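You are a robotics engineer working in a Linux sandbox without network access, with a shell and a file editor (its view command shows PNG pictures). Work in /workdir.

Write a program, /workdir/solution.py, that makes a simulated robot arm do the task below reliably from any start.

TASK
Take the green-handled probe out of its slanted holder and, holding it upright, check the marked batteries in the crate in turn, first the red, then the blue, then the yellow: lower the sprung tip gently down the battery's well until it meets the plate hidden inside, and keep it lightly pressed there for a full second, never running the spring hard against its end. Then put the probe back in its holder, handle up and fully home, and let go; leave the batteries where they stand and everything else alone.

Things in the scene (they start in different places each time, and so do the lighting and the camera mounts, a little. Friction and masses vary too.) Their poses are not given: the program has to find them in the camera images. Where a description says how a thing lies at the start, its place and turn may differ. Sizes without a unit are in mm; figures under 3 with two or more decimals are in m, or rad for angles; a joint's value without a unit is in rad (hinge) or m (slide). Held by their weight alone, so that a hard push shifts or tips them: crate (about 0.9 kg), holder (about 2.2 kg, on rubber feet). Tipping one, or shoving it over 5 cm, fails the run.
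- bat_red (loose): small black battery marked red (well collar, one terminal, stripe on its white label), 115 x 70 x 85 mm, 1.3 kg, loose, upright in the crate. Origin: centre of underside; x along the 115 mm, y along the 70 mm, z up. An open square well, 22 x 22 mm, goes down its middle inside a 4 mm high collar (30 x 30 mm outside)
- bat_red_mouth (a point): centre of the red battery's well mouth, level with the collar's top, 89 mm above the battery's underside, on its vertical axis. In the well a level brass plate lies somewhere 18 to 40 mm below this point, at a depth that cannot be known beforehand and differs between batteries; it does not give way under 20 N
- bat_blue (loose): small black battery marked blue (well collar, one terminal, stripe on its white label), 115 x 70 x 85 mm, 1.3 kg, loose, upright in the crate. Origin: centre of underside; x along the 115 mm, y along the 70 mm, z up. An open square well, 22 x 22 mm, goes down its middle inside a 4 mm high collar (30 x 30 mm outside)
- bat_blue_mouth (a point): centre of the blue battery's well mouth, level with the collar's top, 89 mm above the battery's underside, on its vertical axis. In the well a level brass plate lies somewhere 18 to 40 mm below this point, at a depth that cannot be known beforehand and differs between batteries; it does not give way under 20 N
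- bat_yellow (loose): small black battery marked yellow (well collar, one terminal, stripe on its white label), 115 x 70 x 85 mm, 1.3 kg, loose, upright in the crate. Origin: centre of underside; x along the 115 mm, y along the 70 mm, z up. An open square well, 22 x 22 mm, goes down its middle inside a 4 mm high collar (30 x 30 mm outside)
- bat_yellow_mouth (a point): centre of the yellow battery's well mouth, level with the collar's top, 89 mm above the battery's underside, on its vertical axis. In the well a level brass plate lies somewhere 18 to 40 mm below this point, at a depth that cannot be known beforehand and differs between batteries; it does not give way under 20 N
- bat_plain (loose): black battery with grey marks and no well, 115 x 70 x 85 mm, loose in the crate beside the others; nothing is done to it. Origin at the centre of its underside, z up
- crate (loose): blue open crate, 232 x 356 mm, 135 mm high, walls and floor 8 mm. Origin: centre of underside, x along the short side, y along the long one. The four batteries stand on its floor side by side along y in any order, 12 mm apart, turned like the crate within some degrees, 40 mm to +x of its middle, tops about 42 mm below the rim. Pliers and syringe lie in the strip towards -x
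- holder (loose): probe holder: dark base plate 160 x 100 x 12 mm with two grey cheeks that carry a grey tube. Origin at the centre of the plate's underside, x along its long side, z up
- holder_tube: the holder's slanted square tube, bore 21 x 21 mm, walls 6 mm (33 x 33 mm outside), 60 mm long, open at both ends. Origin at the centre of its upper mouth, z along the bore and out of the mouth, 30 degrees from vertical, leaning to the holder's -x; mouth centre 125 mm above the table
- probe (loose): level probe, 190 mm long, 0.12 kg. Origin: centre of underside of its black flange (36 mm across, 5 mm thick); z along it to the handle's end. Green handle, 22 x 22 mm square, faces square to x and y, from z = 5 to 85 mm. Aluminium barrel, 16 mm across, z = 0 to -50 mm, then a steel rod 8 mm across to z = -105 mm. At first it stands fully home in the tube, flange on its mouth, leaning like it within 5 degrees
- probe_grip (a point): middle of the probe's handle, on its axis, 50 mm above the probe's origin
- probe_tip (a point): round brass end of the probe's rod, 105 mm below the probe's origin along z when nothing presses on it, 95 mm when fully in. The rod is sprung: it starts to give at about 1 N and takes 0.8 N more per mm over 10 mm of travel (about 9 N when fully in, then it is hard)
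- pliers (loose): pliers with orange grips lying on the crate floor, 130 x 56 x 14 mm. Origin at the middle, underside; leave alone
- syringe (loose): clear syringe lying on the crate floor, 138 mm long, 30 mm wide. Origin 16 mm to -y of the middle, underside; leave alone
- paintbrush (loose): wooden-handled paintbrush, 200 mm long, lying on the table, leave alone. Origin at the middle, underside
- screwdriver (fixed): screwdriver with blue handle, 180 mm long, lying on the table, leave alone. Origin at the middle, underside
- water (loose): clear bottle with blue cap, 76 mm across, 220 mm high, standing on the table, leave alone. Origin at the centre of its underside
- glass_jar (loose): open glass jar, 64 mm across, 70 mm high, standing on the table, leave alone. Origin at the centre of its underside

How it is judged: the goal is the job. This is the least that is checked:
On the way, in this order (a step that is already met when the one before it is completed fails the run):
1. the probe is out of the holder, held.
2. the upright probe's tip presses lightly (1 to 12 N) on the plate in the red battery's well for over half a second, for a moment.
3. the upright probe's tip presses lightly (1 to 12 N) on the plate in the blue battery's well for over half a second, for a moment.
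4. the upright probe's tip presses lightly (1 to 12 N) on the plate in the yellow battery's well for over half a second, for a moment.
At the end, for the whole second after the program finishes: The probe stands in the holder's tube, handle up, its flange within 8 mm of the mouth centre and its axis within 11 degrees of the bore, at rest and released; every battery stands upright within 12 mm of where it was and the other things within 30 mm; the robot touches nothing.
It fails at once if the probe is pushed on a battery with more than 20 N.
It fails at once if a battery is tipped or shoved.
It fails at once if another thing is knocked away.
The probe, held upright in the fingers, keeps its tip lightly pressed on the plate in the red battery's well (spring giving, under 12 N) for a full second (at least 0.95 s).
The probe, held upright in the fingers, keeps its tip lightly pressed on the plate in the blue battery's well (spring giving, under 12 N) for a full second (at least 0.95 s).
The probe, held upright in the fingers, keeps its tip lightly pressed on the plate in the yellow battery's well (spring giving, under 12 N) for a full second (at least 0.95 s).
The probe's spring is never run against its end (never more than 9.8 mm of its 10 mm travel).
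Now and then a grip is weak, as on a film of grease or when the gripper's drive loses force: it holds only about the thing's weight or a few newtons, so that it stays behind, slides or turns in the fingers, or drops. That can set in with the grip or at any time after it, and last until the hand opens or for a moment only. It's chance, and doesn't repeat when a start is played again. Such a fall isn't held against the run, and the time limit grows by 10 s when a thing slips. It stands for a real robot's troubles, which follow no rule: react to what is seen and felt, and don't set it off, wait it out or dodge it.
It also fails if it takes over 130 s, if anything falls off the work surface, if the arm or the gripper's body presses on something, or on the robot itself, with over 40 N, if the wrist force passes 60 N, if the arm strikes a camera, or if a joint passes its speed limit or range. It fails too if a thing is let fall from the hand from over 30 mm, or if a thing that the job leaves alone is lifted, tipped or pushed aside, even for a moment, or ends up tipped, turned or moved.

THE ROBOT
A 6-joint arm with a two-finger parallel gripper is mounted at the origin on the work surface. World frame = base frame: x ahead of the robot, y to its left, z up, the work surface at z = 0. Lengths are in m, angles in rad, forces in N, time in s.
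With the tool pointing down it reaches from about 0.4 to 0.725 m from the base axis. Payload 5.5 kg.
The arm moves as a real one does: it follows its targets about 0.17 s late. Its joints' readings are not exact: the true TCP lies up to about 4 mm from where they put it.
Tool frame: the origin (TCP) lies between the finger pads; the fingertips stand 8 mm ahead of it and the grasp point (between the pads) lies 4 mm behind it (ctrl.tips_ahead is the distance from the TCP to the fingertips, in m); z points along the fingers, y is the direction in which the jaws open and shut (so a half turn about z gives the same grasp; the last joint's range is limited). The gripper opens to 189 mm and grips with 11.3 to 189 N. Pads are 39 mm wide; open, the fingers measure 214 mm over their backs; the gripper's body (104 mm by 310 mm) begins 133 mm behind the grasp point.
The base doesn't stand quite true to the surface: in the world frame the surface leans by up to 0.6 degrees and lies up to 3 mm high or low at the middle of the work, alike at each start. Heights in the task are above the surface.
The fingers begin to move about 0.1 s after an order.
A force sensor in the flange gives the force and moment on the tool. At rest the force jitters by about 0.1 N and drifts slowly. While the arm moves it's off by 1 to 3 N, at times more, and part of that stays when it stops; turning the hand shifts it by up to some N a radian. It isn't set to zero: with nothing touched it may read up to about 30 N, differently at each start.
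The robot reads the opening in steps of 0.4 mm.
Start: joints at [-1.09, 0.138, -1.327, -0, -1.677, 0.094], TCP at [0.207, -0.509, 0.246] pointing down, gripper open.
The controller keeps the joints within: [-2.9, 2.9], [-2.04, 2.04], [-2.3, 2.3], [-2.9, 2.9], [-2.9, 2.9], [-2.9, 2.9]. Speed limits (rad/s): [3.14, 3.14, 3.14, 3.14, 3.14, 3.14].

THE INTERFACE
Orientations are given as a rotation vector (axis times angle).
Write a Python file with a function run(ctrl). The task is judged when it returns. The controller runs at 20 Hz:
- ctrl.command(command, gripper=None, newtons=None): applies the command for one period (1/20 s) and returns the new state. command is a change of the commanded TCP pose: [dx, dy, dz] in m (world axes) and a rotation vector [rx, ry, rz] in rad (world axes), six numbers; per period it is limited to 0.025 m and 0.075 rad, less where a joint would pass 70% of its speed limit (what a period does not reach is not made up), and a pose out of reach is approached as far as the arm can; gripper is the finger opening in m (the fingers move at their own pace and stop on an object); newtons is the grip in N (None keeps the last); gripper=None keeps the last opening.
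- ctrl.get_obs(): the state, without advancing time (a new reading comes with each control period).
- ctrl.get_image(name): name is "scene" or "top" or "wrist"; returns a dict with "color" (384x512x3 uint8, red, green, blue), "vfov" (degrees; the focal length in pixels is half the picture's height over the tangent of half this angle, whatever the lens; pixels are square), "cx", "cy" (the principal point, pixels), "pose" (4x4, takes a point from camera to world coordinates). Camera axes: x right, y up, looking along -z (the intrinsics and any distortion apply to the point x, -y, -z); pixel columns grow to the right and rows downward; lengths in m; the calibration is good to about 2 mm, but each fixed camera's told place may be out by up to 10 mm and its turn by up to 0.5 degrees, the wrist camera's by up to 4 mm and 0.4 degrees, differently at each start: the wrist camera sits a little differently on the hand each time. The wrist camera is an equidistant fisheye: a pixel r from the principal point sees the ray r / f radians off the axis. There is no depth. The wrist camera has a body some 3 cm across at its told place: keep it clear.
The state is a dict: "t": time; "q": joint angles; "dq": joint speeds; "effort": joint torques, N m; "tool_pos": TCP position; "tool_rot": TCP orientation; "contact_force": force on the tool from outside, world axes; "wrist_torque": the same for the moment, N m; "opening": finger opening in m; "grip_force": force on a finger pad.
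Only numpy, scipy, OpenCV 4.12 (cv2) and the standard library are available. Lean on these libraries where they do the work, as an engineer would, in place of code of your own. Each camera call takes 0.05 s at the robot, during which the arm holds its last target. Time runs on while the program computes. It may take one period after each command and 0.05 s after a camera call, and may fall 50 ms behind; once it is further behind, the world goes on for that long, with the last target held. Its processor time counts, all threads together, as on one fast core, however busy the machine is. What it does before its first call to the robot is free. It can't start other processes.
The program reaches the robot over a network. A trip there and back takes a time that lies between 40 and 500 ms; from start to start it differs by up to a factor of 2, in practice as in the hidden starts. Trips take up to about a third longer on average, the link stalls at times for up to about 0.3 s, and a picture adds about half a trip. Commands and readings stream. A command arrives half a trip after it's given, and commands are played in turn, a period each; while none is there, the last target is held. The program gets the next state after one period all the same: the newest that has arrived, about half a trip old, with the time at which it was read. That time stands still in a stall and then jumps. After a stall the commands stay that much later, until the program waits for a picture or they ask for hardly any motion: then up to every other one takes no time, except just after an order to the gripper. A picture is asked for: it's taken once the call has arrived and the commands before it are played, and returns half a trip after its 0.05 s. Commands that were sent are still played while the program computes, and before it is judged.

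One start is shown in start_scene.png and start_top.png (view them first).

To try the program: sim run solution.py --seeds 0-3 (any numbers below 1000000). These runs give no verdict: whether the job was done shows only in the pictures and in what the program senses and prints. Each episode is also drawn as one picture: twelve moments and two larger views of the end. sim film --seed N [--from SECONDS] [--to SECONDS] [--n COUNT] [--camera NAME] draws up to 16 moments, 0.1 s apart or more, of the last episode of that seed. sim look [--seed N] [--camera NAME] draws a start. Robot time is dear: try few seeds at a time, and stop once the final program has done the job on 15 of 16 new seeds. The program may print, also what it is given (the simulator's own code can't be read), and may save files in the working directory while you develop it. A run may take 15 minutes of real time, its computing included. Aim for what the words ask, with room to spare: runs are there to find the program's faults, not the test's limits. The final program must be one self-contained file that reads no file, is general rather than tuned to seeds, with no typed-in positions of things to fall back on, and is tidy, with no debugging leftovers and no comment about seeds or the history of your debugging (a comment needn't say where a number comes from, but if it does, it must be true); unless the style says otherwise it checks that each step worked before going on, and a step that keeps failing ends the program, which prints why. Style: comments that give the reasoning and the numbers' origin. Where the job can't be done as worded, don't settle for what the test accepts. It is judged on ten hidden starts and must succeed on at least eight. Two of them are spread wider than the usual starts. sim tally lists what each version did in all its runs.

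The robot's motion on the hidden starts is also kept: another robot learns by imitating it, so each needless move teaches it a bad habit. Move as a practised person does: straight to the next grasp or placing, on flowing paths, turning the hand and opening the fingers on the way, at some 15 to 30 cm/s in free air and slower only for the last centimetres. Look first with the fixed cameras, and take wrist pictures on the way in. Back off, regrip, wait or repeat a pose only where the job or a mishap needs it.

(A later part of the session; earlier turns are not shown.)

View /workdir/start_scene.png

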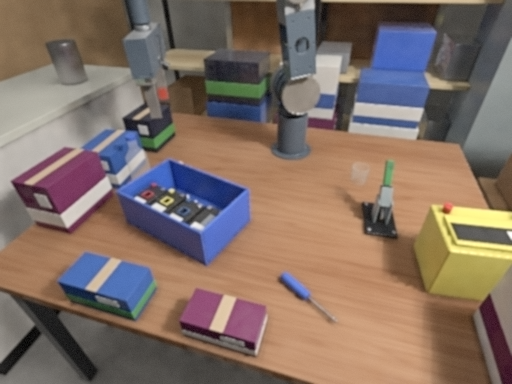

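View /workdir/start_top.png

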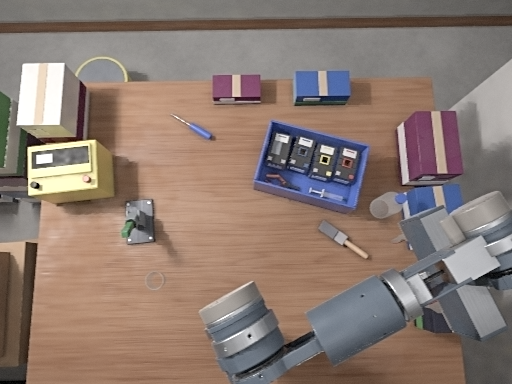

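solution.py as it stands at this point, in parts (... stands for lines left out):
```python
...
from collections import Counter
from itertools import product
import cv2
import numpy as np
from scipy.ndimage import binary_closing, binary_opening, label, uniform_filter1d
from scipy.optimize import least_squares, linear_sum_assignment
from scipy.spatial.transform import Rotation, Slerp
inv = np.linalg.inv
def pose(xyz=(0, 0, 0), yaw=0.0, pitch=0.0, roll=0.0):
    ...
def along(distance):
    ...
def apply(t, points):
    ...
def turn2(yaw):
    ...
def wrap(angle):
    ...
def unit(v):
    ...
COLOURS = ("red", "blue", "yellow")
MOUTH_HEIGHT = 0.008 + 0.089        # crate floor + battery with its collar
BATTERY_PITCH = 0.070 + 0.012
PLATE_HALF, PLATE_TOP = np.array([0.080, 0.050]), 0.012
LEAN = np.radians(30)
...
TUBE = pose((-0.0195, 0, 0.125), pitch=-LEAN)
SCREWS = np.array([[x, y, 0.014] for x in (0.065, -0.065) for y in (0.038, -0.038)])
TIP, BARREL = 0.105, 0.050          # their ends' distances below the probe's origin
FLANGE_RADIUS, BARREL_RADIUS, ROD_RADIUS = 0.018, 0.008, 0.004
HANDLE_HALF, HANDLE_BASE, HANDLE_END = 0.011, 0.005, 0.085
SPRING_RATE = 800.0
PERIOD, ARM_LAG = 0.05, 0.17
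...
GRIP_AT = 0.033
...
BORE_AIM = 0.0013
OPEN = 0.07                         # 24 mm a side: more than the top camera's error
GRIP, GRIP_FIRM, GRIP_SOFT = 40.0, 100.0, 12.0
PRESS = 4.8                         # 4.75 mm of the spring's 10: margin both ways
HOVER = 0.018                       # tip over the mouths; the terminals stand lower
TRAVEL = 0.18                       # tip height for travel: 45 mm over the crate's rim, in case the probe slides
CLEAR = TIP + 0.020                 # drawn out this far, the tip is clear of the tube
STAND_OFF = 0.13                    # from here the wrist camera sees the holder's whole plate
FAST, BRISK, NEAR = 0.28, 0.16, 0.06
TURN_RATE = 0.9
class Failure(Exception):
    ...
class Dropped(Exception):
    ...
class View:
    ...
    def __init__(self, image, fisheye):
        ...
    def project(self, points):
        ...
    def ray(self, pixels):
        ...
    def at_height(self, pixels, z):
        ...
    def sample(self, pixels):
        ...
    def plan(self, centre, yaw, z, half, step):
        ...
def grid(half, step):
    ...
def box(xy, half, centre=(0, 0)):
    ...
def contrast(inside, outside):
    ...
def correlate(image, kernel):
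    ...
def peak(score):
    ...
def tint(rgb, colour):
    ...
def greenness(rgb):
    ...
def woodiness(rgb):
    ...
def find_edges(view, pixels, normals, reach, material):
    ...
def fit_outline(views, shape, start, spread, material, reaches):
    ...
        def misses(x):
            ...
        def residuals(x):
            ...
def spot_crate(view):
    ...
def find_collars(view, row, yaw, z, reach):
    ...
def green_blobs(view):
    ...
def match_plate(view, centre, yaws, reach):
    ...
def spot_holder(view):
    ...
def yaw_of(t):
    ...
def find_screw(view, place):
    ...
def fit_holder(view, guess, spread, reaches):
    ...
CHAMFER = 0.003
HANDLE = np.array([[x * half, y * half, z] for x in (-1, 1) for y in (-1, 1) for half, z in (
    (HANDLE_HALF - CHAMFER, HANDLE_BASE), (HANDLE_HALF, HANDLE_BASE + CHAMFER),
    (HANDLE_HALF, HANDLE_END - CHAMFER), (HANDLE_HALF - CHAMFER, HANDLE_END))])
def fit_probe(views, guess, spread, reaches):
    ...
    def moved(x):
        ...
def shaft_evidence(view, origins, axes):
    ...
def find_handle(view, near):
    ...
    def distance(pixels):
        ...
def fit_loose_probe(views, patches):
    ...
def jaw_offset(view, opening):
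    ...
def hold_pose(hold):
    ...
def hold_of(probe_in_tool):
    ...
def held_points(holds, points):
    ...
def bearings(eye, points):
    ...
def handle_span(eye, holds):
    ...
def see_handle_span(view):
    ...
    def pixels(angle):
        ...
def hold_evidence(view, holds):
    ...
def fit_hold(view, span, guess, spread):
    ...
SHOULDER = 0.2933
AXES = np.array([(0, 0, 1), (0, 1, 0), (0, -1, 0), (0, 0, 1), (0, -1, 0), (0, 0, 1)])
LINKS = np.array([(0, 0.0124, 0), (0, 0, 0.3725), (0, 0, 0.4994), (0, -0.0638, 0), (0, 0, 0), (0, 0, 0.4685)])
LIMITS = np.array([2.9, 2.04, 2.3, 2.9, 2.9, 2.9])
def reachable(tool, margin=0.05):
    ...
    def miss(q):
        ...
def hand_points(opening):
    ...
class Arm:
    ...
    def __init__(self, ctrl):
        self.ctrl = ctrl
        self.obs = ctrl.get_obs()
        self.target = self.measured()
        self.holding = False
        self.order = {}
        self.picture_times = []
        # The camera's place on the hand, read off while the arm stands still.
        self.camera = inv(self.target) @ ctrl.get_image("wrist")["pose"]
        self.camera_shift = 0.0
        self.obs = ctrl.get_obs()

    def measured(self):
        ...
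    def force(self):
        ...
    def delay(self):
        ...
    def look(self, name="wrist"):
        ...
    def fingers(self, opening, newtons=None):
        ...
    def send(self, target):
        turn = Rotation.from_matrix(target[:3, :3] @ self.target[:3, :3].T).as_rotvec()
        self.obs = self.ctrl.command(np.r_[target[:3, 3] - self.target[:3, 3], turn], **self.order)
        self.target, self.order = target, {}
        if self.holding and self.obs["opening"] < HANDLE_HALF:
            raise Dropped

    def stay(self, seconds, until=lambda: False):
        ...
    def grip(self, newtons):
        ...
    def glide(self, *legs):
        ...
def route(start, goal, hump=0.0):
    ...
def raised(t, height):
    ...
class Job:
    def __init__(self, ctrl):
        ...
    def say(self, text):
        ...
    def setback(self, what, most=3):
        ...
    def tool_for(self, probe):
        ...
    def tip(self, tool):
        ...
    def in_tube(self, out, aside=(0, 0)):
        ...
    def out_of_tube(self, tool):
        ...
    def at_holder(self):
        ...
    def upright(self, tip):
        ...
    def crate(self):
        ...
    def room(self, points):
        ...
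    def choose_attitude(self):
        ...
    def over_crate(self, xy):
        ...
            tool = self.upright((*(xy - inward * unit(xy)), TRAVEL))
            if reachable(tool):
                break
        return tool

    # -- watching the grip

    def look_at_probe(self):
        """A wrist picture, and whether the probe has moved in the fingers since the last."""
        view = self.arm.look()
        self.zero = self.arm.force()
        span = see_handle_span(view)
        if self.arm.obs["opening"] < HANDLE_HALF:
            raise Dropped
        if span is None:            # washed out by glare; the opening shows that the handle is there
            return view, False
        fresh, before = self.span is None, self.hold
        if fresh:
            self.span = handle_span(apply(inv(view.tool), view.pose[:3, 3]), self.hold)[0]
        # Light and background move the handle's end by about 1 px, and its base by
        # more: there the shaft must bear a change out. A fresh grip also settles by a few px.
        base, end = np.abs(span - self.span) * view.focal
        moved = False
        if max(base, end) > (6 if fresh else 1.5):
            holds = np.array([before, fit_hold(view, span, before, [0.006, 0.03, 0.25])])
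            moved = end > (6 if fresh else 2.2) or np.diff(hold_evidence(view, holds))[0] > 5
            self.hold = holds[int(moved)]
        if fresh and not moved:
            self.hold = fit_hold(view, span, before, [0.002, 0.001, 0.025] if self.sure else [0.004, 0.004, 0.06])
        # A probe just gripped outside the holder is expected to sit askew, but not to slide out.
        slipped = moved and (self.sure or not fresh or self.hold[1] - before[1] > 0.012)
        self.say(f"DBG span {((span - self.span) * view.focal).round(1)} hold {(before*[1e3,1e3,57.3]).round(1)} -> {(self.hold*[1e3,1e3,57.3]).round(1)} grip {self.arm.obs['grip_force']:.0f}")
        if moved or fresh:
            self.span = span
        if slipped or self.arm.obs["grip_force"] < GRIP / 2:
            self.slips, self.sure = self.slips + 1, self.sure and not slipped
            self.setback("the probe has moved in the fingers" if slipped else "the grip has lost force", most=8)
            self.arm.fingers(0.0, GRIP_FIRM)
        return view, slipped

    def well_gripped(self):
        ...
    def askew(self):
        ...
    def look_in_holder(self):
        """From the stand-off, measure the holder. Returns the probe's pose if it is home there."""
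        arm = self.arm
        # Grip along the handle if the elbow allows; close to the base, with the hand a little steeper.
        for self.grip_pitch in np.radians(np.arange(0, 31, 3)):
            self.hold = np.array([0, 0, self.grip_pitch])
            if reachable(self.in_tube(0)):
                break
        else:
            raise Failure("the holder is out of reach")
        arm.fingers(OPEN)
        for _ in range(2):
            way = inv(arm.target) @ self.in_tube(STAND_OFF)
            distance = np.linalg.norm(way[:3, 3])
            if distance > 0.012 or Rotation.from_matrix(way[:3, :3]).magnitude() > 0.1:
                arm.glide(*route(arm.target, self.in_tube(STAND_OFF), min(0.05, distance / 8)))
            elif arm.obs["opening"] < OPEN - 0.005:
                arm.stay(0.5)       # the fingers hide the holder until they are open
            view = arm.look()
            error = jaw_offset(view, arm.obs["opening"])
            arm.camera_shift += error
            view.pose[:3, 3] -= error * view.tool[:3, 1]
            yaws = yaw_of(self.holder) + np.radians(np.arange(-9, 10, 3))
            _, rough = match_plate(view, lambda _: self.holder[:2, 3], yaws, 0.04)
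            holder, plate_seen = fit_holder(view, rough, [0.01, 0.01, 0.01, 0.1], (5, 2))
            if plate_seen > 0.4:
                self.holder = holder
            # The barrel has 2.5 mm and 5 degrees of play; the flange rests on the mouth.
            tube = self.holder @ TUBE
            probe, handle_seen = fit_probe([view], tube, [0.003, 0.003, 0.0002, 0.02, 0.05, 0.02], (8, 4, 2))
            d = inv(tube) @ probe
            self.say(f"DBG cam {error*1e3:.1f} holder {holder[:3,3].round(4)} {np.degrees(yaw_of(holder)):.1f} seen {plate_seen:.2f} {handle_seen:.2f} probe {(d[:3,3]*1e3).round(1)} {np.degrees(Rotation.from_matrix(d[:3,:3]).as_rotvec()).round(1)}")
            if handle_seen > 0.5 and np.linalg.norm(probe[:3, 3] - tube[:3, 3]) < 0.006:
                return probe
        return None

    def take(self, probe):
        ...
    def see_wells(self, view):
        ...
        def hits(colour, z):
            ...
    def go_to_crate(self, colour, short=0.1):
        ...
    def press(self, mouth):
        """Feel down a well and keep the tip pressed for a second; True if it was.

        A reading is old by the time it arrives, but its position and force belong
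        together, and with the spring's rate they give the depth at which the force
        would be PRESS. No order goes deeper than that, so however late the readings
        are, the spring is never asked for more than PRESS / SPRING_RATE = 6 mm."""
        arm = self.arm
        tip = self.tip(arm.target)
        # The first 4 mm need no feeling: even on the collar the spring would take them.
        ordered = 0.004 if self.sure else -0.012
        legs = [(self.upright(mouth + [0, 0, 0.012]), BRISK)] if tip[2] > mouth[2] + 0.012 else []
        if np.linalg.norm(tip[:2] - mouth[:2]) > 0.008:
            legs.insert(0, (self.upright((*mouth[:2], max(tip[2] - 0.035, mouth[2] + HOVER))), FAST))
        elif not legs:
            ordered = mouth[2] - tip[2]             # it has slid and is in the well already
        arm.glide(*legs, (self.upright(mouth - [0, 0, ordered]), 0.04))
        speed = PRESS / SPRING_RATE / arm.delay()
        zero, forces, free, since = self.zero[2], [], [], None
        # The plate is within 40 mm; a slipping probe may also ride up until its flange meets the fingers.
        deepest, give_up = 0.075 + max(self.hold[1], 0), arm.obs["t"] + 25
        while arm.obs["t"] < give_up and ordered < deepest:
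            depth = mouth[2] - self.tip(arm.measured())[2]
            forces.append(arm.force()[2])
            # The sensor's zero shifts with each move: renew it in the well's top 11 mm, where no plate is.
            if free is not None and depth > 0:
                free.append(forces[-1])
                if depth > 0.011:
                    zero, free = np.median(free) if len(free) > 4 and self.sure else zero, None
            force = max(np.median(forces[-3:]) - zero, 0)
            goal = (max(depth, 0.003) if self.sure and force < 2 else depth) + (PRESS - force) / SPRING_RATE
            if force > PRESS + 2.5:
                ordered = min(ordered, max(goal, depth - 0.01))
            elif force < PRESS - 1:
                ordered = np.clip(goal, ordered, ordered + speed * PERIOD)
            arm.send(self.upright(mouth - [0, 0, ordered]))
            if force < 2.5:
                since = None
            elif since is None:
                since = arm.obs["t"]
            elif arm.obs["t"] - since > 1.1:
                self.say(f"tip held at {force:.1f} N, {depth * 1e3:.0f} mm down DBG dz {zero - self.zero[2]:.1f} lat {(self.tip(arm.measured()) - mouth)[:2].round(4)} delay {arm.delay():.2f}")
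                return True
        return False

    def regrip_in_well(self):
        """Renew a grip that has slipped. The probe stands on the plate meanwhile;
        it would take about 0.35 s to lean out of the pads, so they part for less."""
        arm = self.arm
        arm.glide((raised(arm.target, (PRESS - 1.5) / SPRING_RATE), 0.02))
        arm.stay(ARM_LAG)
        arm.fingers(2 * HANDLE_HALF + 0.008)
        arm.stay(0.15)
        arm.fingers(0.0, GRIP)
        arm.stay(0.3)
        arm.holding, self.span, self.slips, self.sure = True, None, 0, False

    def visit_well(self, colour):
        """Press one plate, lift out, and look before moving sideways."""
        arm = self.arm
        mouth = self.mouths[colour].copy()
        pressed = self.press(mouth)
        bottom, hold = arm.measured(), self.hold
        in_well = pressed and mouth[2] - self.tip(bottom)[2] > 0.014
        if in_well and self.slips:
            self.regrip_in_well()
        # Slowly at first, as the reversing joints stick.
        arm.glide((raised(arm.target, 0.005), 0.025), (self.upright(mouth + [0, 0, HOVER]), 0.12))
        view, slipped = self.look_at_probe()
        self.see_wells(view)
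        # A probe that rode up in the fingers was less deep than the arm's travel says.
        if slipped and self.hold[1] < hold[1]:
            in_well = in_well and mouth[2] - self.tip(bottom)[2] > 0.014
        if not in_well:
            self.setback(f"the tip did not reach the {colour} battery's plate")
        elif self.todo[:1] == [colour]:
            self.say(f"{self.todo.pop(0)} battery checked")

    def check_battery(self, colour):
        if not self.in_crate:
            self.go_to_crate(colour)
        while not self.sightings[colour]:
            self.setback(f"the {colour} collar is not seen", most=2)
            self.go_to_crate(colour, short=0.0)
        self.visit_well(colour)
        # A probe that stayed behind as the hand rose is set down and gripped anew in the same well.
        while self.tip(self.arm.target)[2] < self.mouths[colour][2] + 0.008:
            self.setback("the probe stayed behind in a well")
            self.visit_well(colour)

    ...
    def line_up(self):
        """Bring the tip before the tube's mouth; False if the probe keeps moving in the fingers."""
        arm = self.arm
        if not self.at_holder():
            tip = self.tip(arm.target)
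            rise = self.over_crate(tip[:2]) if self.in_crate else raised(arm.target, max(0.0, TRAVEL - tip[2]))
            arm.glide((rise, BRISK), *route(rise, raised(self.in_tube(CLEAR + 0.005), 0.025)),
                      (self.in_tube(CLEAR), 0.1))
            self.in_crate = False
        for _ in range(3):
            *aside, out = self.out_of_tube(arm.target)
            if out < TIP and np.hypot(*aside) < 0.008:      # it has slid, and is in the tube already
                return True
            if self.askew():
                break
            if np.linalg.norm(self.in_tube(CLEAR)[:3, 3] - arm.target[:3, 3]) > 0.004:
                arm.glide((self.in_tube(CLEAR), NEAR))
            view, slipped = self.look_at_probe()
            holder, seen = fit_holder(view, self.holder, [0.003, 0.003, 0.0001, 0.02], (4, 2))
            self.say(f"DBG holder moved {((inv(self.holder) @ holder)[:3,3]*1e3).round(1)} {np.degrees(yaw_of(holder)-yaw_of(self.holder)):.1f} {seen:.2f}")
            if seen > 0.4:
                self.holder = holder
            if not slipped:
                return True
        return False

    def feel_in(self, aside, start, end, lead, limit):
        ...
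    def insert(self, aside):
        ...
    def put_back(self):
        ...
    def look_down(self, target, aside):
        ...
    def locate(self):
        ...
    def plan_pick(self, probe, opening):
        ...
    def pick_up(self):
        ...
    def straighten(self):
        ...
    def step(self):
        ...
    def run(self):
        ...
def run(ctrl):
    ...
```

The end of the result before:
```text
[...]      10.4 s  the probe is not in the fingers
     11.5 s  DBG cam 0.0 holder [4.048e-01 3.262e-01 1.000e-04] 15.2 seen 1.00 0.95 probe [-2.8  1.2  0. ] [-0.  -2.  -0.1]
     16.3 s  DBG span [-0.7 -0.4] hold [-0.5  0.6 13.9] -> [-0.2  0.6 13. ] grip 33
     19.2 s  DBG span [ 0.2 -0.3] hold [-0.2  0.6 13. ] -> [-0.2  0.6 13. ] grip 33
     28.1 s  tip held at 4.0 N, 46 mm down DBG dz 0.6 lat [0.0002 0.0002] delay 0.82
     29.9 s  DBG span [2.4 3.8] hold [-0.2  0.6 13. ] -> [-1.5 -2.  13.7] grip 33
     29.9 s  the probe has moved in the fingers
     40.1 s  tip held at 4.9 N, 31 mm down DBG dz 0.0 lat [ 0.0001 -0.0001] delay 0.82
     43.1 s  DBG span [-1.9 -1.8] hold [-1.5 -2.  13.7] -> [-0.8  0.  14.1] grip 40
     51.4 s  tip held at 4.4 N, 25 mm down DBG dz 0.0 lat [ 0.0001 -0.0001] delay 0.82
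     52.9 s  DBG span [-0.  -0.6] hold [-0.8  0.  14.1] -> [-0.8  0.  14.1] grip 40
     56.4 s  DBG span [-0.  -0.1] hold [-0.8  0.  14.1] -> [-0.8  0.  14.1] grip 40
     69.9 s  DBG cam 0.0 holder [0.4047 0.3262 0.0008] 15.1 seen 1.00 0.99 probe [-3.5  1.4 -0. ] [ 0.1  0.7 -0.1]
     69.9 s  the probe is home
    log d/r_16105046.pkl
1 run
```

```bash
cd /workdir; python3 - <<'E'
import re
s=open('solution.py').read()
def rep(a,b):
    global s
    assert s.count(a)==1,a
    s=s.replace(a,b)
def between(a,b,new):
    global s
    i=s.index(a);j=s.index(b,i) if b else len(s);s=s[:i]+new+s[j:]
between("    def look_at_probe","        if self.arm.obs[\"opening\"] < HANDLE_HALF",'''    def look_at_probe(self):
        """A wrist picture with the probe hanging free, and whether it has slipped."""
        view = self.arm.look()
        self.zero = self.arm.force()
        return view, self.check_hold(view)

    def check_hold(self, view):
        """Bring the hold up to date; True if the probe has slipped since the last picture."""
        span = see_handle_span(view)
''')
rep("            return view, False\n","            return False\n")
rep("        return view, slipped\n","        return slipped\n")
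rep('self.arm.obs["grip_force"] < GRIP / 2','self.arm.obs["grip_force"] < 0.9 * self.arm.newtons')
rep("        self.order = {}\n","        self.order = {}\n        self.newtons = 0.0          # the grip last sent\n")
rep("        self.target, self.order = target, {}\n","        self.newtons = self.order.get(\"newtons\") or self.newtons\n        self.target, self.order = target, {}\n")
rep('for a second; True if it was.','for a second. Returns\n        a picture taken meanwhile, or None if the tip met nothing.')
rep("zero, forces, free, since = self.zero[2], [], [], None","zero, forces, free, since, view = self.zero[2], [], [], None, None")
between("            if force < 2.5:\n","    def regrip_in_well",'''            if force < 2.5:
                since = view = None
            elif since is None:
                since = arm.obs["t"]
            elif view is None and arm.obs["t"] - since > 0.4:
                view, forces = arm.look(), []
            elif arm.obs["t"] - since > 1.1:
                self.say(f"tip held at {force:.1f} N, {depth * 1e3:.0f} mm down")
                return view
        return None

''')
between("    def visit_well","    def check_battery",'''    def visit_well(self, colour):
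        """Press one plate, lift out, and look before moving sideways."""
        arm, mouth = self.arm, self.mouths[colour].copy()
        view = self.press(mouth)
        if view is not None:
            self.check_hold(view)
        # With the spring's give, the tip reads 23 mm or more down on a plate, 9 or less on the battery's top.
        if view is None or mouth[2] - self.tip(view.tool)[2] < 0.014:
            self.setback(f"the tip did not reach the {colour} battery's plate")
            self.sure = False
        else:
            if self.todo[:1] == [colour]:
                self.say(f"{self.todo.pop(0)} battery checked")
            if self.slips:
                self.regrip_in_well()
        # Straight up, slowly at first as the reversing joints stick.
        rise = mouth[2] + HOVER - self.tip(arm.target)[2]
        arm.glide((raised(arm.target, 0.005), 0.025), (raised(arm.target, max(rise, 0.01)), 0.12))
        self.see_wells(self.look_at_probe()[0])

''')
open('solution_dbg.py','w').write(s)
s=''.join(l for l in s.splitlines(True) if 'DBG' not in l and l.strip()!='d = inv(tube) @ probe')
open('solution.py','w').write(s)
E
cat -n solution.py | sed -n '1,100p;520,1150p'
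```

```text
     1	"""Check three batteries with the sprung probe and put the probe back.
     2	
     3	The top camera says roughly where things are (it may be 20 mm out). Whatever
     4	needs millimetres is measured with the wrist camera alone: the holder, the
     5	probe's place in the fingers and the wells. That camera's own mounting error
     6	is then common to the tip and its target, and cancels.
     7	
     8	Poses are 4x4 matrices; units are m, rad, N and s.
     9	"""
    10	from collections import Counter
    11	from itertools import product
    12	
    13	import cv2
    14	import numpy as np
    15	from scipy.ndimage import binary_closing, binary_opening, label, uniform_filter1d
    16	from scipy.optimize import least_squares, linear_sum_assignment
    17	from scipy.spatial.transform import Rotation, Slerp
    18	
    19	inv = np.linalg.inv
    20	
    21	
    22	def pose(xyz=(0, 0, 0), yaw=0.0, pitch=0.0, roll=0.0):
    23	    t = np.eye(4)
    24	    t[:3, :3] = Rotation.from_euler("ZYX", [yaw, pitch, roll]).as_matrix()
    25	    t[:3, 3] = xyz
    26	    return t
    27	
    28	
    29	def along(distance):
    30	    """A shift along a frame's z axis."""
    31	    return pose((0, 0, distance))
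    32	
    33	
    34	def apply(t, points):
    35	    return np.asarray(points) @ t[:3, :3].T + t[:3, 3]
    36	
    37	
    38	def turn2(yaw):
    39	    return np.array([[np.cos(yaw), -np.sin(yaw)], [np.sin(yaw), np.cos(yaw)]])
    40	
    41	
    42	def wrap(angle):
    43	    return (angle + np.pi) % (2 * np.pi) - np.pi
    44	
    45	
    46	def unit(v):
    47	    return v / np.linalg.norm(v, axis=-1, keepdims=True)
    48	
    49	
    50	# Sizes from the task's description, unless a comment says otherwise.
    51	COLOURS = ("red", "blue", "yellow")
    52	MOUTH_HEIGHT = 0.008 + 0.089        # crate floor + battery with its collar
    53	BATTERY_PITCH = 0.070 + 0.012
    54	PLATE_HALF, PLATE_TOP = np.array([0.080, 0.050]), 0.012
    55	LEAN = np.radians(30)
    56	# The mouth's offset and the screw heads on the plate were measured in wrist pictures.
    57	TUBE = pose((-0.0195, 0, 0.125), pitch=-LEAN)
    58	SCREWS = np.array([[x, y, 0.014] for x in (0.065, -0.065) for y in (0.038, -0.038)])
    59	TIP, BARREL = 0.105, 0.050          # their ends' distances below the probe's origin
    60	FLANGE_RADIUS, BARREL_RADIUS, ROD_RADIUS = 0.018, 0.008, 0.004
    61	HANDLE_HALF, HANDLE_BASE, HANDLE_END = 0.011, 0.005, 0.085
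    62	SPRING_RATE = 800.0
    63	PERIOD, ARM_LAG = 0.05, 0.17
    64	
    65	# The TCP's place on the handle: the fingertips stay 20 mm clear of the flange,
    66	# and a probe that slips has 60 mm to slide before it leaves the pads.
    67	GRIP_AT = 0.033
    68	# Led in on the axis as seen, the barrel runs close to the bore's lower wall;
    69	# this much higher it has about equal room above and below.
    70	BORE_AIM = 0.0013
    71	OPEN = 0.07                         # 24 mm a side: more than the top camera's error
    72	GRIP, GRIP_FIRM, GRIP_SOFT = 40.0, 100.0, 12.0
    73	PRESS = 4.8                         # 4.75 mm of the spring's 10: margin both ways
    74	HOVER = 0.018                       # tip over the mouths; the terminals stand lower
    75	TRAVEL = 0.18                       # tip height for travel: 45 mm over the crate's rim, in case the probe slides
    76	CLEAR = TIP + 0.020                 # drawn out this far, the tip is clear of the tube
    77	STAND_OFF = 0.13                    # from here the wrist camera sees the holder's whole plate
    78	FAST, BRISK, NEAR = 0.28, 0.16, 0.06
    79	TURN_RATE = 0.9
    80	
    81	
    82	class Failure(Exception):
    83	    """A step that cannot be completed."""
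    84	
    85	
    86	class Dropped(Exception):
    87	    """The fingers have closed on nothing."""
    88	
    89	
    90	# ------------------------------------------------------------------ pictures
    91	
    92	class View:
    93	    """A picture with its camera model."""
    94	
    95	    def __init__(self, image, fisheye):
    96	        self.rgb = image["color"].astype(np.float32)
    97	        self.pose = np.array(image["pose"])
    98	        self.focal = 0.5 * len(self.rgb) / np.tan(np.radians(image["vfov"]) / 2)
    99	        self.centre = np.array([image["cx"], image["cy"]])
   100	        self.fisheye = fisheye
   520	def hold_evidence(view, holds):
   521	    origins, ends = apply(view.tool, held_points(holds, np.array([[0, 0, 0], [0, 0, 1.0]]))).swapaxes(0, 1)
   522	    return shaft_evidence(view, origins, ends - origins)
   523	
   524	
   525	def fit_hold(view, span, guess, spread):
   526	    """The likeliest hold within about `spread` of `guess`. The handle's span
   527	    fixes two of the three freedoms; the shaft's outline settles the third."""
   528	    eye = apply(inv(view.tool), view.pose[:3, 3])
   529	    low, high = guess - 3 * np.array(spread), guess + 3 * np.array(spread)
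   530	    z, pitch = np.meshgrid(np.arange(max(low[1], -0.045), min(high[1], 0.07), 0.001),   # else it is out of the pads
   531	                           np.arange(low[2], high[2], 0.006))
   532	    holds = np.c_[np.full(z.size, guess[0]), z.ravel(), pitch.ravel()]
   533	    for tolerance in (30, 8, 3, 1.5):           # px; shift x to centre each hold on the span, drop the misfits
   534	        miss = handle_span(eye, holds) - span
   535	        holds[:, 0] += miss.mean(1) * (holds[:, 1] - eye[2]) / np.cos(span.mean()) ** 2
   536	        miss = np.abs(miss[:, 1] - miss[:, 0]) * view.focal
   537	        keep = miss < miss.min() + tolerance
   538	        holds, miss = holds[keep], miss[keep]
   539	    # Seen nearly end-on, holds along the line of sight look much alike. The likeliest
   540	    # are a plain slide and a plain swivel about the pads' middle, 15 mm behind the TCP.
   541	    change = holds - guess
   542	    free = ((change / spread) ** 2).sum(1) + 3
   543	    change[:, 0] -= (guess[1] + 0.015) * change[:, 2]
   544	    slide, swivel = (((change / np.minimum(spread, most)) ** 2).sum(1)
   545	                     for most in ((0.002, np.inf, 0.025), (0.002, 0.002, np.inf)))
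   546	    doubt = np.min([free, slide, swivel], 0) + miss ** 2 / 2
   547	    return holds[(hold_evidence(view, holds) - 2 * doubt).argmax()]
   548	
   549	
   550	# ----------------------------------------------------------------------- arm
   551	
   552	# Each joint's axis and the link after it, fitted to logged joint angles and TCP poses.
   553	SHOULDER = 0.2933
   554	AXES = np.array([(0, 0, 1), (0, 1, 0), (0, -1, 0), (0, 0, 1), (0, -1, 0), (0, 0, 1)])
   555	LINKS = np.array([(0, 0.0124, 0), (0, 0, 0.3725), (0, 0, 0.4994), (0, -0.0638, 0), (0, 0, 0), (0, 0, 0.4685)])
   556	LIMITS = np.array([2.9, 2.04, 2.3, 2.9, 2.9, 2.9])
   557	
   558	
   559	def reachable(tool, margin=0.05):
   560	    """Whether the arm takes this pose with room to its joint limits and its elbow still bent."""
   561	    def miss(q):
   562	        place, turn = np.array([0, 0, SHOULDER]), np.eye(3)
   563	        for joint, link in zip(Rotation.from_rotvec(AXES * q[:, None]).as_matrix(), LINKS):
   564	            turn = turn @ joint
   565	            place = place + turn @ link
   566	        return np.r_[place - tool[:3, 3], (turn * [-1, -1, 1] - tool[:3, :3]).ravel()]
   567	
   568	    wrist = apply(tool, -LINKS[-1])
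   569	    bearing = np.arctan2(wrist[1], wrist[0])
   570	    twist = wrap(bearing - yaw_of(tool))
   571	    fit = least_squares(miss, [bearing, 0, -1.5, 0, -1.6, twist], method="lm", max_nfev=200)
   572	    return fit.cost < 1e-8 and (np.abs(fit.x) < LIMITS - margin).all() and fit.x[2] < -0.3
   573	
   574	
   575	def hand_points(opening):
   576	    """Points over the fingers, the gripper's body and the camera, in the tool frame.
   577	    A finger is 12.5 mm thick at its tip and, as the pictures show, twice that at its root."""
   578	    fingers = [(x, side * (opening / 2 + out * (0.0125 + 0.1 * (0.008 - z))), z)
   579	               for x in (-0.0195, 0, 0.0195) for side in (-1, 1) for out in (0, 1)
   580	               for z in np.linspace(0.008, -0.137, 12)]
   581	    body = [(x, y, z) for x in np.linspace(-0.052, 0.052, 6) for y in np.linspace(-0.155, 0.155, 17)
   582	            for z in (-0.137, -0.18, -0.23)]
   583	    return np.array(fingers + body + [(0.11, 0, -0.22)])
   584	
   585	
   586	class Arm:
   587	    """Keeps the commanded pose and streams smooth paths to the robot."""
   588	
   589	    def __init__(self, ctrl):
   590	        self.ctrl = ctrl
   591	        self.obs = ctrl.get_obs()
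   592	        self.target = self.measured()
   593	        self.holding = False
   594	        self.order = {}
   595	        self.newtons = 0.0          # the grip last sent
   596	        self.picture_times = []
   597	        # The camera's place on the hand, read off while the arm stands still.
   598	        self.camera = inv(self.target) @ ctrl.get_image("wrist")["pose"]
   599	        self.camera_shift = 0.0
   600	        self.obs = ctrl.get_obs()
   601	
   602	    def measured(self):
   603	        t = pose(self.obs["tool_pos"])
   604	        t[:3, :3] = Rotation.from_rotvec(self.obs["tool_rot"]).as_matrix()
   605	        return t
   606	
   607	    def force(self):
   608	        return np.array(self.obs["contact_force"])
   609	
   610	    def delay(self):
   611	        """From an order to feeling its effect: a picture's round trip and the arm's lag."""
   612	        return np.median(self.picture_times) + ARM_LAG
   613	
   614	    def look(self, name="wrist"):
   615	        asked = self.obs["t"]
   616	        view = View(self.ctrl.get_image(name), fisheye=name == "wrist")
   617	        self.obs = self.ctrl.get_obs()
   618	        self.picture_times.append(self.obs["t"] - asked)
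   619	        if view.fisheye:
   620	            view.tool = view.pose @ inv(self.camera)
   621	            view.pose[:3, 3] -= self.camera_shift * view.tool[:3, 1]
   622	        # Commands are increments, so a stretch the arm could not reach would stay as an error.
   623	        if np.linalg.norm(self.obs["tool_pos"] - self.target[:3, 3]) > 0.012:
   624	            self.stay(self.delay())
   625	            self.target = self.measured()
   626	        return view
   627	
   628	    def fingers(self, opening, newtons=None):
   629	        """Order the gripper with the next command."""
   630	        self.order = {"gripper": opening, "newtons": newtons}
   631	        if opening:
   632	            self.holding = False
   633	
   634	    def send(self, target):
   635	        turn = Rotation.from_matrix(target[:3, :3] @ self.target[:3, :3].T).as_rotvec()
   636	        self.obs = self.ctrl.command(np.r_[target[:3, 3] - self.target[:3, 3], turn], **self.order)
   637	        self.newtons = self.order.get("newtons") or self.newtons
   638	        self.target, self.order = target, {}
   639	        if self.holding and self.obs["opening"] < HANDLE_HALF:
   640	            raise Dropped
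   641	
   642	    def stay(self, seconds, until=lambda: False):
   643	        for _ in range(round(seconds / PERIOD)):
   644	            if until():
   645	                break
   646	            self.send(self.target)
   647	
   648	    def grip(self, newtons):
   649	        """Close on the handle and check that the opening is the handle's."""
   650	        self.fingers(0.0, newtons)
   651	        self.send(self.target)
   652	        self.stay(self.delay() + 0.6, until=lambda: self.obs["grip_force"] > newtons / 2 or self.obs["opening"] < 0.023)
   653	        self.holding = 0.018 < self.obs["opening"] < 0.033      # 22 mm across its faces, 31 across its corners
   654	        if not self.holding:
   655	            raise Dropped
   656	
   657	    def glide(self, *legs):
   658	        """One flowing move through (pose, speed) legs. The straight legs are
   659	        averaged over 0.4 s, which rounds the corners and eases both ends."""
   660	        poses, times = [self.target], [0.0]
   661	        for goal, speed in legs:
   662	            step = inv(poses[-1]) @ goal
   663	            times.append(times[-1] + max(np.linalg.norm(step[:3, 3]) / speed, 1e-3,
   664	                                         Rotation.from_matrix(step[:3, :3]).magnitude() / TURN_RATE))
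   665	            poses.append(goal)
   666	        poses = np.array(poses)
   667	        clock = np.clip(np.arange(-3, np.ceil(times[-1] / PERIOD) + 5) * PERIOD, 0, times[-1])
   668	        path = np.tile(np.eye(4), (len(clock), 1, 1))
   669	        path[:, :3, :3] = Slerp(times, Rotation.from_matrix(poses[:, :3, :3]))(clock).as_matrix()
   670	        path[:, :3, 3] = np.transpose([np.interp(clock, times, axis) for axis in poses[:, :3, 3].T])
   671	        for _ in range(2):
   672	            path = uniform_filter1d(path, 5, axis=0, mode="nearest")
   673	        path[:, :3, :3] = Rotation.from_matrix(path[:, :3, :3]).as_matrix()
   674	        path[-1] = poses[-1]
   675	        for target in path:
   676	            self.send(target)
   677	
   678	
   679	def route(start, goal, hump=0.0):
   680	    """Legs through free air: straight, but arched by `hump` and bowed out where
   681	    the line would come within 0.42 m of the base. The hand's turn is counted
   682	    from the arm's own heading, so the last joint never goes the long way round."""
   683	    s = np.linspace(0, 1, 11)[:, None]
   684	    arch = 4 * s * (1 - s)
   685	    places = start[:3, 3] + s * (goal[:3, 3] - start[:3, 3]) + arch * [0, 0, hump]
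   686	    radii = np.hypot(*places[:, :2].T)
   687	    places[:, :2] += arch * unit(places[:, :2]) * (min(0.42, radii[0], radii[-1]) - radii.min())
   688	    tilts, yaws = [], []
   689	    for end in (start, goal):
   690	        tilt = Rotation.align_vectors([end[:3, 2]], [[0, 0, -1]])[0]
   691	        bearing = np.arctan2(end[1, 3], end[0, 3])
   692	        tilts.append(tilt.as_rotvec())
   693	        yaws.append(bearing + wrap(yaw_of(tilt.inv().as_matrix() @ end[:3, :3]) - bearing))
   694	    legs = []
   695	    for share, place in zip(s[1:, 0], places[1:]):
   696	        t = pose(place, np.interp(share, [0, 1], yaws), roll=np.pi)
   697	        t[:3, :3] = Rotation.from_rotvec(tilts[0] + share * (tilts[1] - tilts[0])).as_matrix() @ t[:3, :3]
   698	        legs.append((t, FAST))
   699	    return legs
   700	
   701	
   702	def raised(t, height):
   703	    return pose((0, 0, height)) @ t
   704	
   705	
   706	# ----------------------------------------------------------------------- job
   707	
   708	class Job:
   709	    def __init__(self, ctrl):
   710	        self.arm = Arm(ctrl)
   711	        top = self.arm.look("top")
   712	        self.holder = spot_holder(top)
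   713	        self.row, self.row_yaw = spot_crate(top)
   714	        collars, self.row = find_collars(top, self.row, self.row_yaw, MOUTH_HEIGHT, 0.018)
   715	        self.mouths = {colour: place for colour, (place, _) in collars.items()}
< truncated lines 297-483 >
...append((eye, ray / ray[2]))
   903	        if len(clear) == len(COLOURS):
   904	            self.row = middle
   905	
   906	        def hits(colour, z):
   907	            return np.array([eye + slope * (z - eye[2]) for eye, slope in self.sightings[colour]])
   908	
   909	        seen = [colour for colour in COLOURS if self.sightings[colour]]
   910	        prior = self.holder[2, 3] + MOUTH_HEIGHT
   911	        height = least_squares(lambda z: np.concatenate(
   912	            [(z - prior) / 0.004] + [(hits(c, z[0]) - np.median(hits(c, z[0]), 0)).ravel() / 0.0005 for c in seen]),
   913	            [prior], x_scale=0.004, loss="cauchy", f_scale=3).x[0]
   914	        for colour in COLOURS:
   915	            self.mouths[colour][2] = height
   916	        for colour in seen:
   917	            steepest = np.argmin([np.linalg.norm(slope) for _, slope in self.sightings[colour]])
   918	            self.mouths[colour] = hits(colour, height)[steepest]
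   919	
   920	    def go_to_crate(self, colour, short=0.1):
   921	        """Carry the probe upright to `short` of a well and look. With the later
   922	        picture from over that well, the offset gives the mouths' height."""
   923	        arm, mouth = self.arm, self.mouths[colour]
   924	        self.choose_attitude()
   925	        goal = self.over_crate(mouth[:2] + short * unit(arm.target[:2, 3] - mouth[:2] + 1e-6))
   926	        rise = raised(arm.target, max(0.0, TRAVEL - self.tip(arm.target)[2]))
   927	        arm.glide((rise, BRISK), *route(rise, goal))
   928	        self.in_crate = True
   929	        self.see_wells(self.look_at_probe()[0])
   930	
   931	    def press(self, mouth):
   932	        """Feel down a well and keep the tip pressed for a second. Returns
   933	        a picture taken meanwhile, or None if the tip met nothing.
   934	
   935	        A reading is old by the time it arrives, but its position and force belong
   936	        together, and with the spring's rate they give the depth at which the force
   937	        would be PRESS. No order goes deeper than that, so however late the readings
   938	        are, the spring is never asked for more than PRESS / SPRING_RATE = 6 mm."""
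   939	        arm = self.arm
   940	        tip = self.tip(arm.target)
   941	        # The first 4 mm need no feeling: even on the collar the spring would take them.
   942	        ordered = 0.004 if self.sure else -0.012
   943	        legs = [(self.upright(mouth + [0, 0, 0.012]), BRISK)] if tip[2] > mouth[2] + 0.012 else []
   944	        if np.linalg.norm(tip[:2] - mouth[:2]) > 0.008:
   945	            legs.insert(0, (self.upright((*mouth[:2], max(tip[2] - 0.035, mouth[2] + HOVER))), FAST))
   946	        elif not legs:
   947	            ordered = mouth[2] - tip[2]             # it has slid and is in the well already
   948	        arm.glide(*legs, (self.upright(mouth - [0, 0, ordered]), 0.04))
   949	        speed = PRESS / SPRING_RATE / arm.delay()
   950	        zero, forces, free, since, view = self.zero[2], [], [], None, None
   951	        # The plate is within 40 mm; a slipping probe may also ride up until its flange meets the fingers.
   952	        deepest, give_up = 0.075 + max(self.hold[1], 0), arm.obs["t"] + 25
   953	        while arm.obs["t"] < give_up and ordered < deepest:
   954	            depth = mouth[2] - self.tip(arm.measured())[2]
   955	            forces.append(arm.force()[2])
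   956	            # The sensor's zero shifts with each move: renew it in the well's top 11 mm, where no plate is.
   957	            if free is not None and depth > 0:
   958	                free.append(forces[-1])
   959	                if depth > 0.011:
   960	                    zero, free = np.median(free) if len(free) > 4 and self.sure else zero, None
   961	            force = max(np.median(forces[-3:]) - zero, 0)
   962	            goal = (max(depth, 0.003) if self.sure and force < 2 else depth) + (PRESS - force) / SPRING_RATE
   963	            if force > PRESS + 2.5:
   964	                ordered = min(ordered, max(goal, depth - 0.01))
   965	            elif force < PRESS - 1:
   966	                ordered = np.clip(goal, ordered, ordered + speed * PERIOD)
   967	            arm.send(self.upright(mouth - [0, 0, ordered]))
   968	            if force < 2.5:
   969	                since = view = None
   970	            elif since is None:
   971	                since = arm.obs["t"]
   972	            elif view is None and arm.obs["t"] - since > 0.4:
   973	                view, forces = arm.look(), []
   974	            elif arm.obs["t"] - since > 1.1:
   975	                self.say(f"tip held at {force:.1f} N, {depth * 1e3:.0f} mm down")
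   976	                return view
   977	        return None
   978	
   979	    def regrip_in_well(self):
   980	        """Renew a grip that has slipped. The probe stands on the plate meanwhile;
   981	        it would take about 0.35 s to lean out of the pads, so they part for less."""
   982	        arm = self.arm
   983	        arm.glide((raised(arm.target, (PRESS - 1.5) / SPRING_RATE), 0.02))
   984	        arm.stay(ARM_LAG)
   985	        arm.fingers(2 * HANDLE_HALF + 0.008)
   986	        arm.stay(0.15)
   987	        arm.fingers(0.0, GRIP)
   988	        arm.stay(0.3)
   989	        arm.holding, self.span, self.slips, self.sure = True, None, 0, False
   990	
   991	    def visit_well(self, colour):
   992	        """Press one plate, lift out, and look before moving sideways."""
   993	        arm, mouth = self.arm, self.mouths[colour].copy()
   994	        view = self.press(mouth)
   995	        if view is not None:
   996	            self.check_hold(view)
   997	        # With the spring's give, the tip reads 23 mm or more down on a plate, 9 or less on the battery's top.
   998	        if view is None or mouth[2] - self.tip(view.tool)[2] < 0.014:
   999	            self.setback(f"the tip did not reach the {colour} battery's plate")
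  1000	            self.sure = False
  1001	        else:
  1002	            if self.todo[:1] == [colour]:
  1003	                self.say(f"{self.todo.pop(0)} battery checked")
  1004	            if self.slips:
  1005	                self.regrip_in_well()
  1006	        # Straight up, slowly at first as the reversing joints stick.
  1007	        rise = mouth[2] + HOVER - self.tip(arm.target)[2]
  1008	        arm.glide((raised(arm.target, 0.005), 0.025), (raised(arm.target, max(rise, 0.01)), 0.12))
  1009	        self.see_wells(self.look_at_probe()[0])
  1010	
  1011	    def check_battery(self, colour):
  1012	        if not self.in_crate:
  1013	            self.go_to_crate(colour)
  1014	        while not self.sightings[colour]:
  1015	            self.setback(f"the {colour} collar is not seen", most=2)
  1016	            self.go_to_crate(colour, short=0.0)
  1017	        self.visit_well(colour)
  1018	        # A probe that stayed behind as the hand rose is set down and gripped anew in the same well.
  1019	        while self.tip(self.arm.target)[2] < self.mouths[colour][2] + 0.008:
  1020	            self.setback("the probe stayed behind in a well")
  1021	            self.visit_well(colour)
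  1022	
  1023	    # -- putting it back
  1024	
  1025	    def line_up(self):
  1026	        """Bring the tip before the tube's mouth; False if the probe keeps moving in the fingers."""
  1027	        arm = self.arm
  1028	        if not self.at_holder():
  1029	            tip = self.tip(arm.target)
  1030	            rise = self.over_crate(tip[:2]) if self.in_crate else raised(arm.target, max(0.0, TRAVEL - tip[2]))
  1031	            arm.glide((rise, BRISK), *route(rise, raised(self.in_tube(CLEAR + 0.005), 0.025)),
  1032	                      (self.in_tube(CLEAR), 0.1))
  1033	            self.in_crate = False
  1034	        for _ in range(3):
  1035	            *aside, out = self.out_of_tube(arm.target)
  1036	            if out < TIP and np.hypot(*aside) < 0.008:      # it has slid, and is in the tube already
  1037	                return True
  1038	            if self.askew():
  1039	                break
  1040	            if np.linalg.norm(self.in_tube(CLEAR)[:3, 3] - arm.target[:3, 3]) > 0.004:
  1041	                arm.glide((self.in_tube(CLEAR), NEAR))
  1042	            view, slipped = self.look_at_probe()
  1043	            holder, seen = fit_holder(view, self.holder, [0.003, 0.003, 0.0001, 0.02], (4, 2))
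  1044	            if seen > 0.4:
  1045	                self.holder = holder
  1046	            if not slipped:
  1047	                return True
  1048	        return False
  1049	
  1050	    def feel_in(self, aside, start, end, lead, limit):
  1051	        """Push on into the tube as far as `end`; False if it takes over `limit` N.
  1052	        Past `start`, where contact may begin, no order runs more than `lead` ahead
  1053	        of the last reading, which bounds the overshoot."""
  1054	        arm, pushes = self.arm, [0.0, 0.0]
  1055	        ordered, speed = self.out_of_tube(arm.target)[2], min(NEAR, lead / arm.delay())
  1056	        give_up = arm.obs["t"] + 4 * (ordered - end) / speed + 2
  1057	        while ordered > end:
  1058	            pushes.append((arm.force() - self.zero) @ (self.holder @ TUBE)[:3, 2])
  1059	            if np.median(pushes[-3:]) > limit or arm.obs["t"] > give_up:
  1060	                return False
  1061	            goal = max(min(self.out_of_tube(arm.measured())[2], start) - lead, end)
  1062	            ordered = np.clip(goal, ordered - speed * PERIOD, ordered)
  1063	            arm.send(self.in_tube(ordered, aside))
  1064	        return True
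  1065	
  1066	    def insert(self, aside):
  1067	        """Slide the probe home; False if it catches on the mouth."""
  1068	        arm = self.arm
  1069	        # Gripped softly, a probe that catches slides in the fingers instead of shoving the holder.
  1070	        arm.fingers(0.0, GRIP_SOFT)
  1071	        if not self.sure and self.out_of_tube(arm.target)[2] > TIP:
  1072	            arm.glide((self.in_tube(TIP + 0.006, aside), NEAR))
  1073	            if not self.feel_in(aside, TIP + 0.003, TIP - 0.018, 0.006, 3.5):
  1074	                return False
  1075	        # The rod has 6.5 mm to spare all round, but the barrel only 2.5, and a square shoulder.
  1076	        if self.out_of_tube(arm.target)[2] > BARREL + 0.01:
  1077	            arm.glide((self.in_tube(BARREL + 0.008, aside), 0.1))
  1078	        free = self.feel_in(aside, BARREL + 0.004, BARREL - 0.015, 0.012 if self.sure else 0.007, 7)
  1079	        if self.sure and free and self.feel_in(aside, BARREL, 0.008, 0.03, 9):
  1080	            # The arm is stiff, so the last 1.5 mm are left to the probe's weight.
  1081	            arm.glide((self.in_tube(0.0015, aside), 0.03))
  1082	            arm.stay(0.1)
  1083	            return True
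  1084	        if free and not self.sure:
  1085	            # After a mishap the hold may be 2 cm out along the handle: go on until the flange is felt.
  1086	            self.feel_in(aside, BARREL, -0.025, 0.01, 7)
  1087	        return self.out_of_tube(arm.measured())[2] < 0.022          # else it is the barrel's shoulder, at 50 mm
  1088	
  1089	    def put_back(self):
  1090	        arm = self.arm
  1091	        for aside in ((0, 0), (0.003, 0), (-0.003, 0), (0, 0.002), (0, -0.002), (0.006, 0), (-0.006, 0)):
  1092	            if not self.line_up():
  1093	                if self.slips > 1:
  1094	                    self.setback("the grip must be renewed in a well", most=2)
  1095	                    self.check_battery(self.todo[0] if self.todo else COLOURS[-1])
  1096	                return
  1097	            if self.insert(aside):
  1098	                arm.fingers(OPEN)
  1099	                arm.stay(0.2)
  1100	                arm.glide((self.in_tube(STAND_OFF), BRISK))
  1101	                self.last_seen = apply(self.holder @ TUBE, (0, 0, GRIP_AT))
  1102	                return
  1103	            self.say("the probe caught on the tube's mouth")
  1104	            # Whatever the hand went on past the barrel's shoulder, the probe has ridden up in the fingers.
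  1105	            overshoot = np.clip(BARREL - self.out_of_tube(arm.target)[2], 0, 0.015)
  1106	            self.hold = hold_of(hold_pose(self.hold) @ along(overshoot))
  1107	            self.span, self.sure = None, False
  1108	            arm.glide((arm.target @ along(-0.006), 0.03))
  1109	            arm.fingers(0.0, GRIP)
  1110	            arm.glide((self.in_tube(CLEAR), 0.1))
  1111	        raise Failure("the probe will not go into the tube")
  1112	
  1113	    # -- after a fall
  1114	
  1115	    def look_down(self, target, aside):
  1116	        """Look at a place from above, fingers wide; the view and the handle's patch in it.
  1117	        The hand keeps one heading, so the camera's mounting error is the same in all views."""
  1118	        arm, bearing = self.arm, np.arctan2(self.last_seen[1], self.last_seen[0])
  1119	        xy = target[:2] - 0.04 * unit(target[:2]) + aside
  1120	        goal = pose((*unit(xy) * np.clip(np.hypot(*xy), 0.3, 0.66), 0.32), bearing, roll=np.pi)
  1121	        rise = raised(arm.target, np.clip(0.29 - arm.target[2, 3], 0, None))
  1122	        arm.fingers(0.13)
  1123	        arm.glide((rise, BRISK), *route(rise, goal))
  1124	        view = arm.look()
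  1125	        return view, find_handle(view, target)
  1126	
  1127	    def locate(self):
  1128	        """The fallen probe's pose from three wrist pictures, or None."""
  1129	        target = np.r_[self.last_seen[:2], 0.08]        # between the table and the batteries' tops
  1130	        for aside in ((0, 0), (-0.15, 0), (0.1, 0)):
  1131	            view, patch = self.look_down(target, aside)
  1132	            if patch is not None:
  1133	                break
  1134	        else:
  1135	            return None
  1136	        # The other two from either side of the handle: that shows its height and slope best.
  1137	        footprint = view.at_height(patch, target[2])
  1138	        target, across = footprint.mean(0), np.linalg.eigh(np.cov(footprint[:, :2].T))[1][:, 0]
  1139	        looks = [(view, patch)] + [self.look_down(target, side * across) for side in (0.06, -0.06)]
  1140	        looks = [(view, patch) for view, patch in looks if patch is not None]
  1141	        if len(looks) < 2:
  1142	            return None
  1143	        probe, share = fit_loose_probe(*zip(*looks))
  1144	        if share < 0.45 or not -0.01 < probe[2, 3] < 0.25:
  1145	            return None
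  1146	        resting = self.holder[2, 3] + FLANGE_RADIUS
  1147	        if probe[2, 3] < resting + 0.008:       # on the table, its flange gives the height better than the pictures
  1148	            eye = np.mean([view.pose[:3, 3] for view, _ in looks], 0)
  1149	            probe[:3, 3] = eye + (probe[:3, 3] - eye) * (resting - eye[2]) / (probe[2, 3] - eye[2])
  1150	        return probe
```

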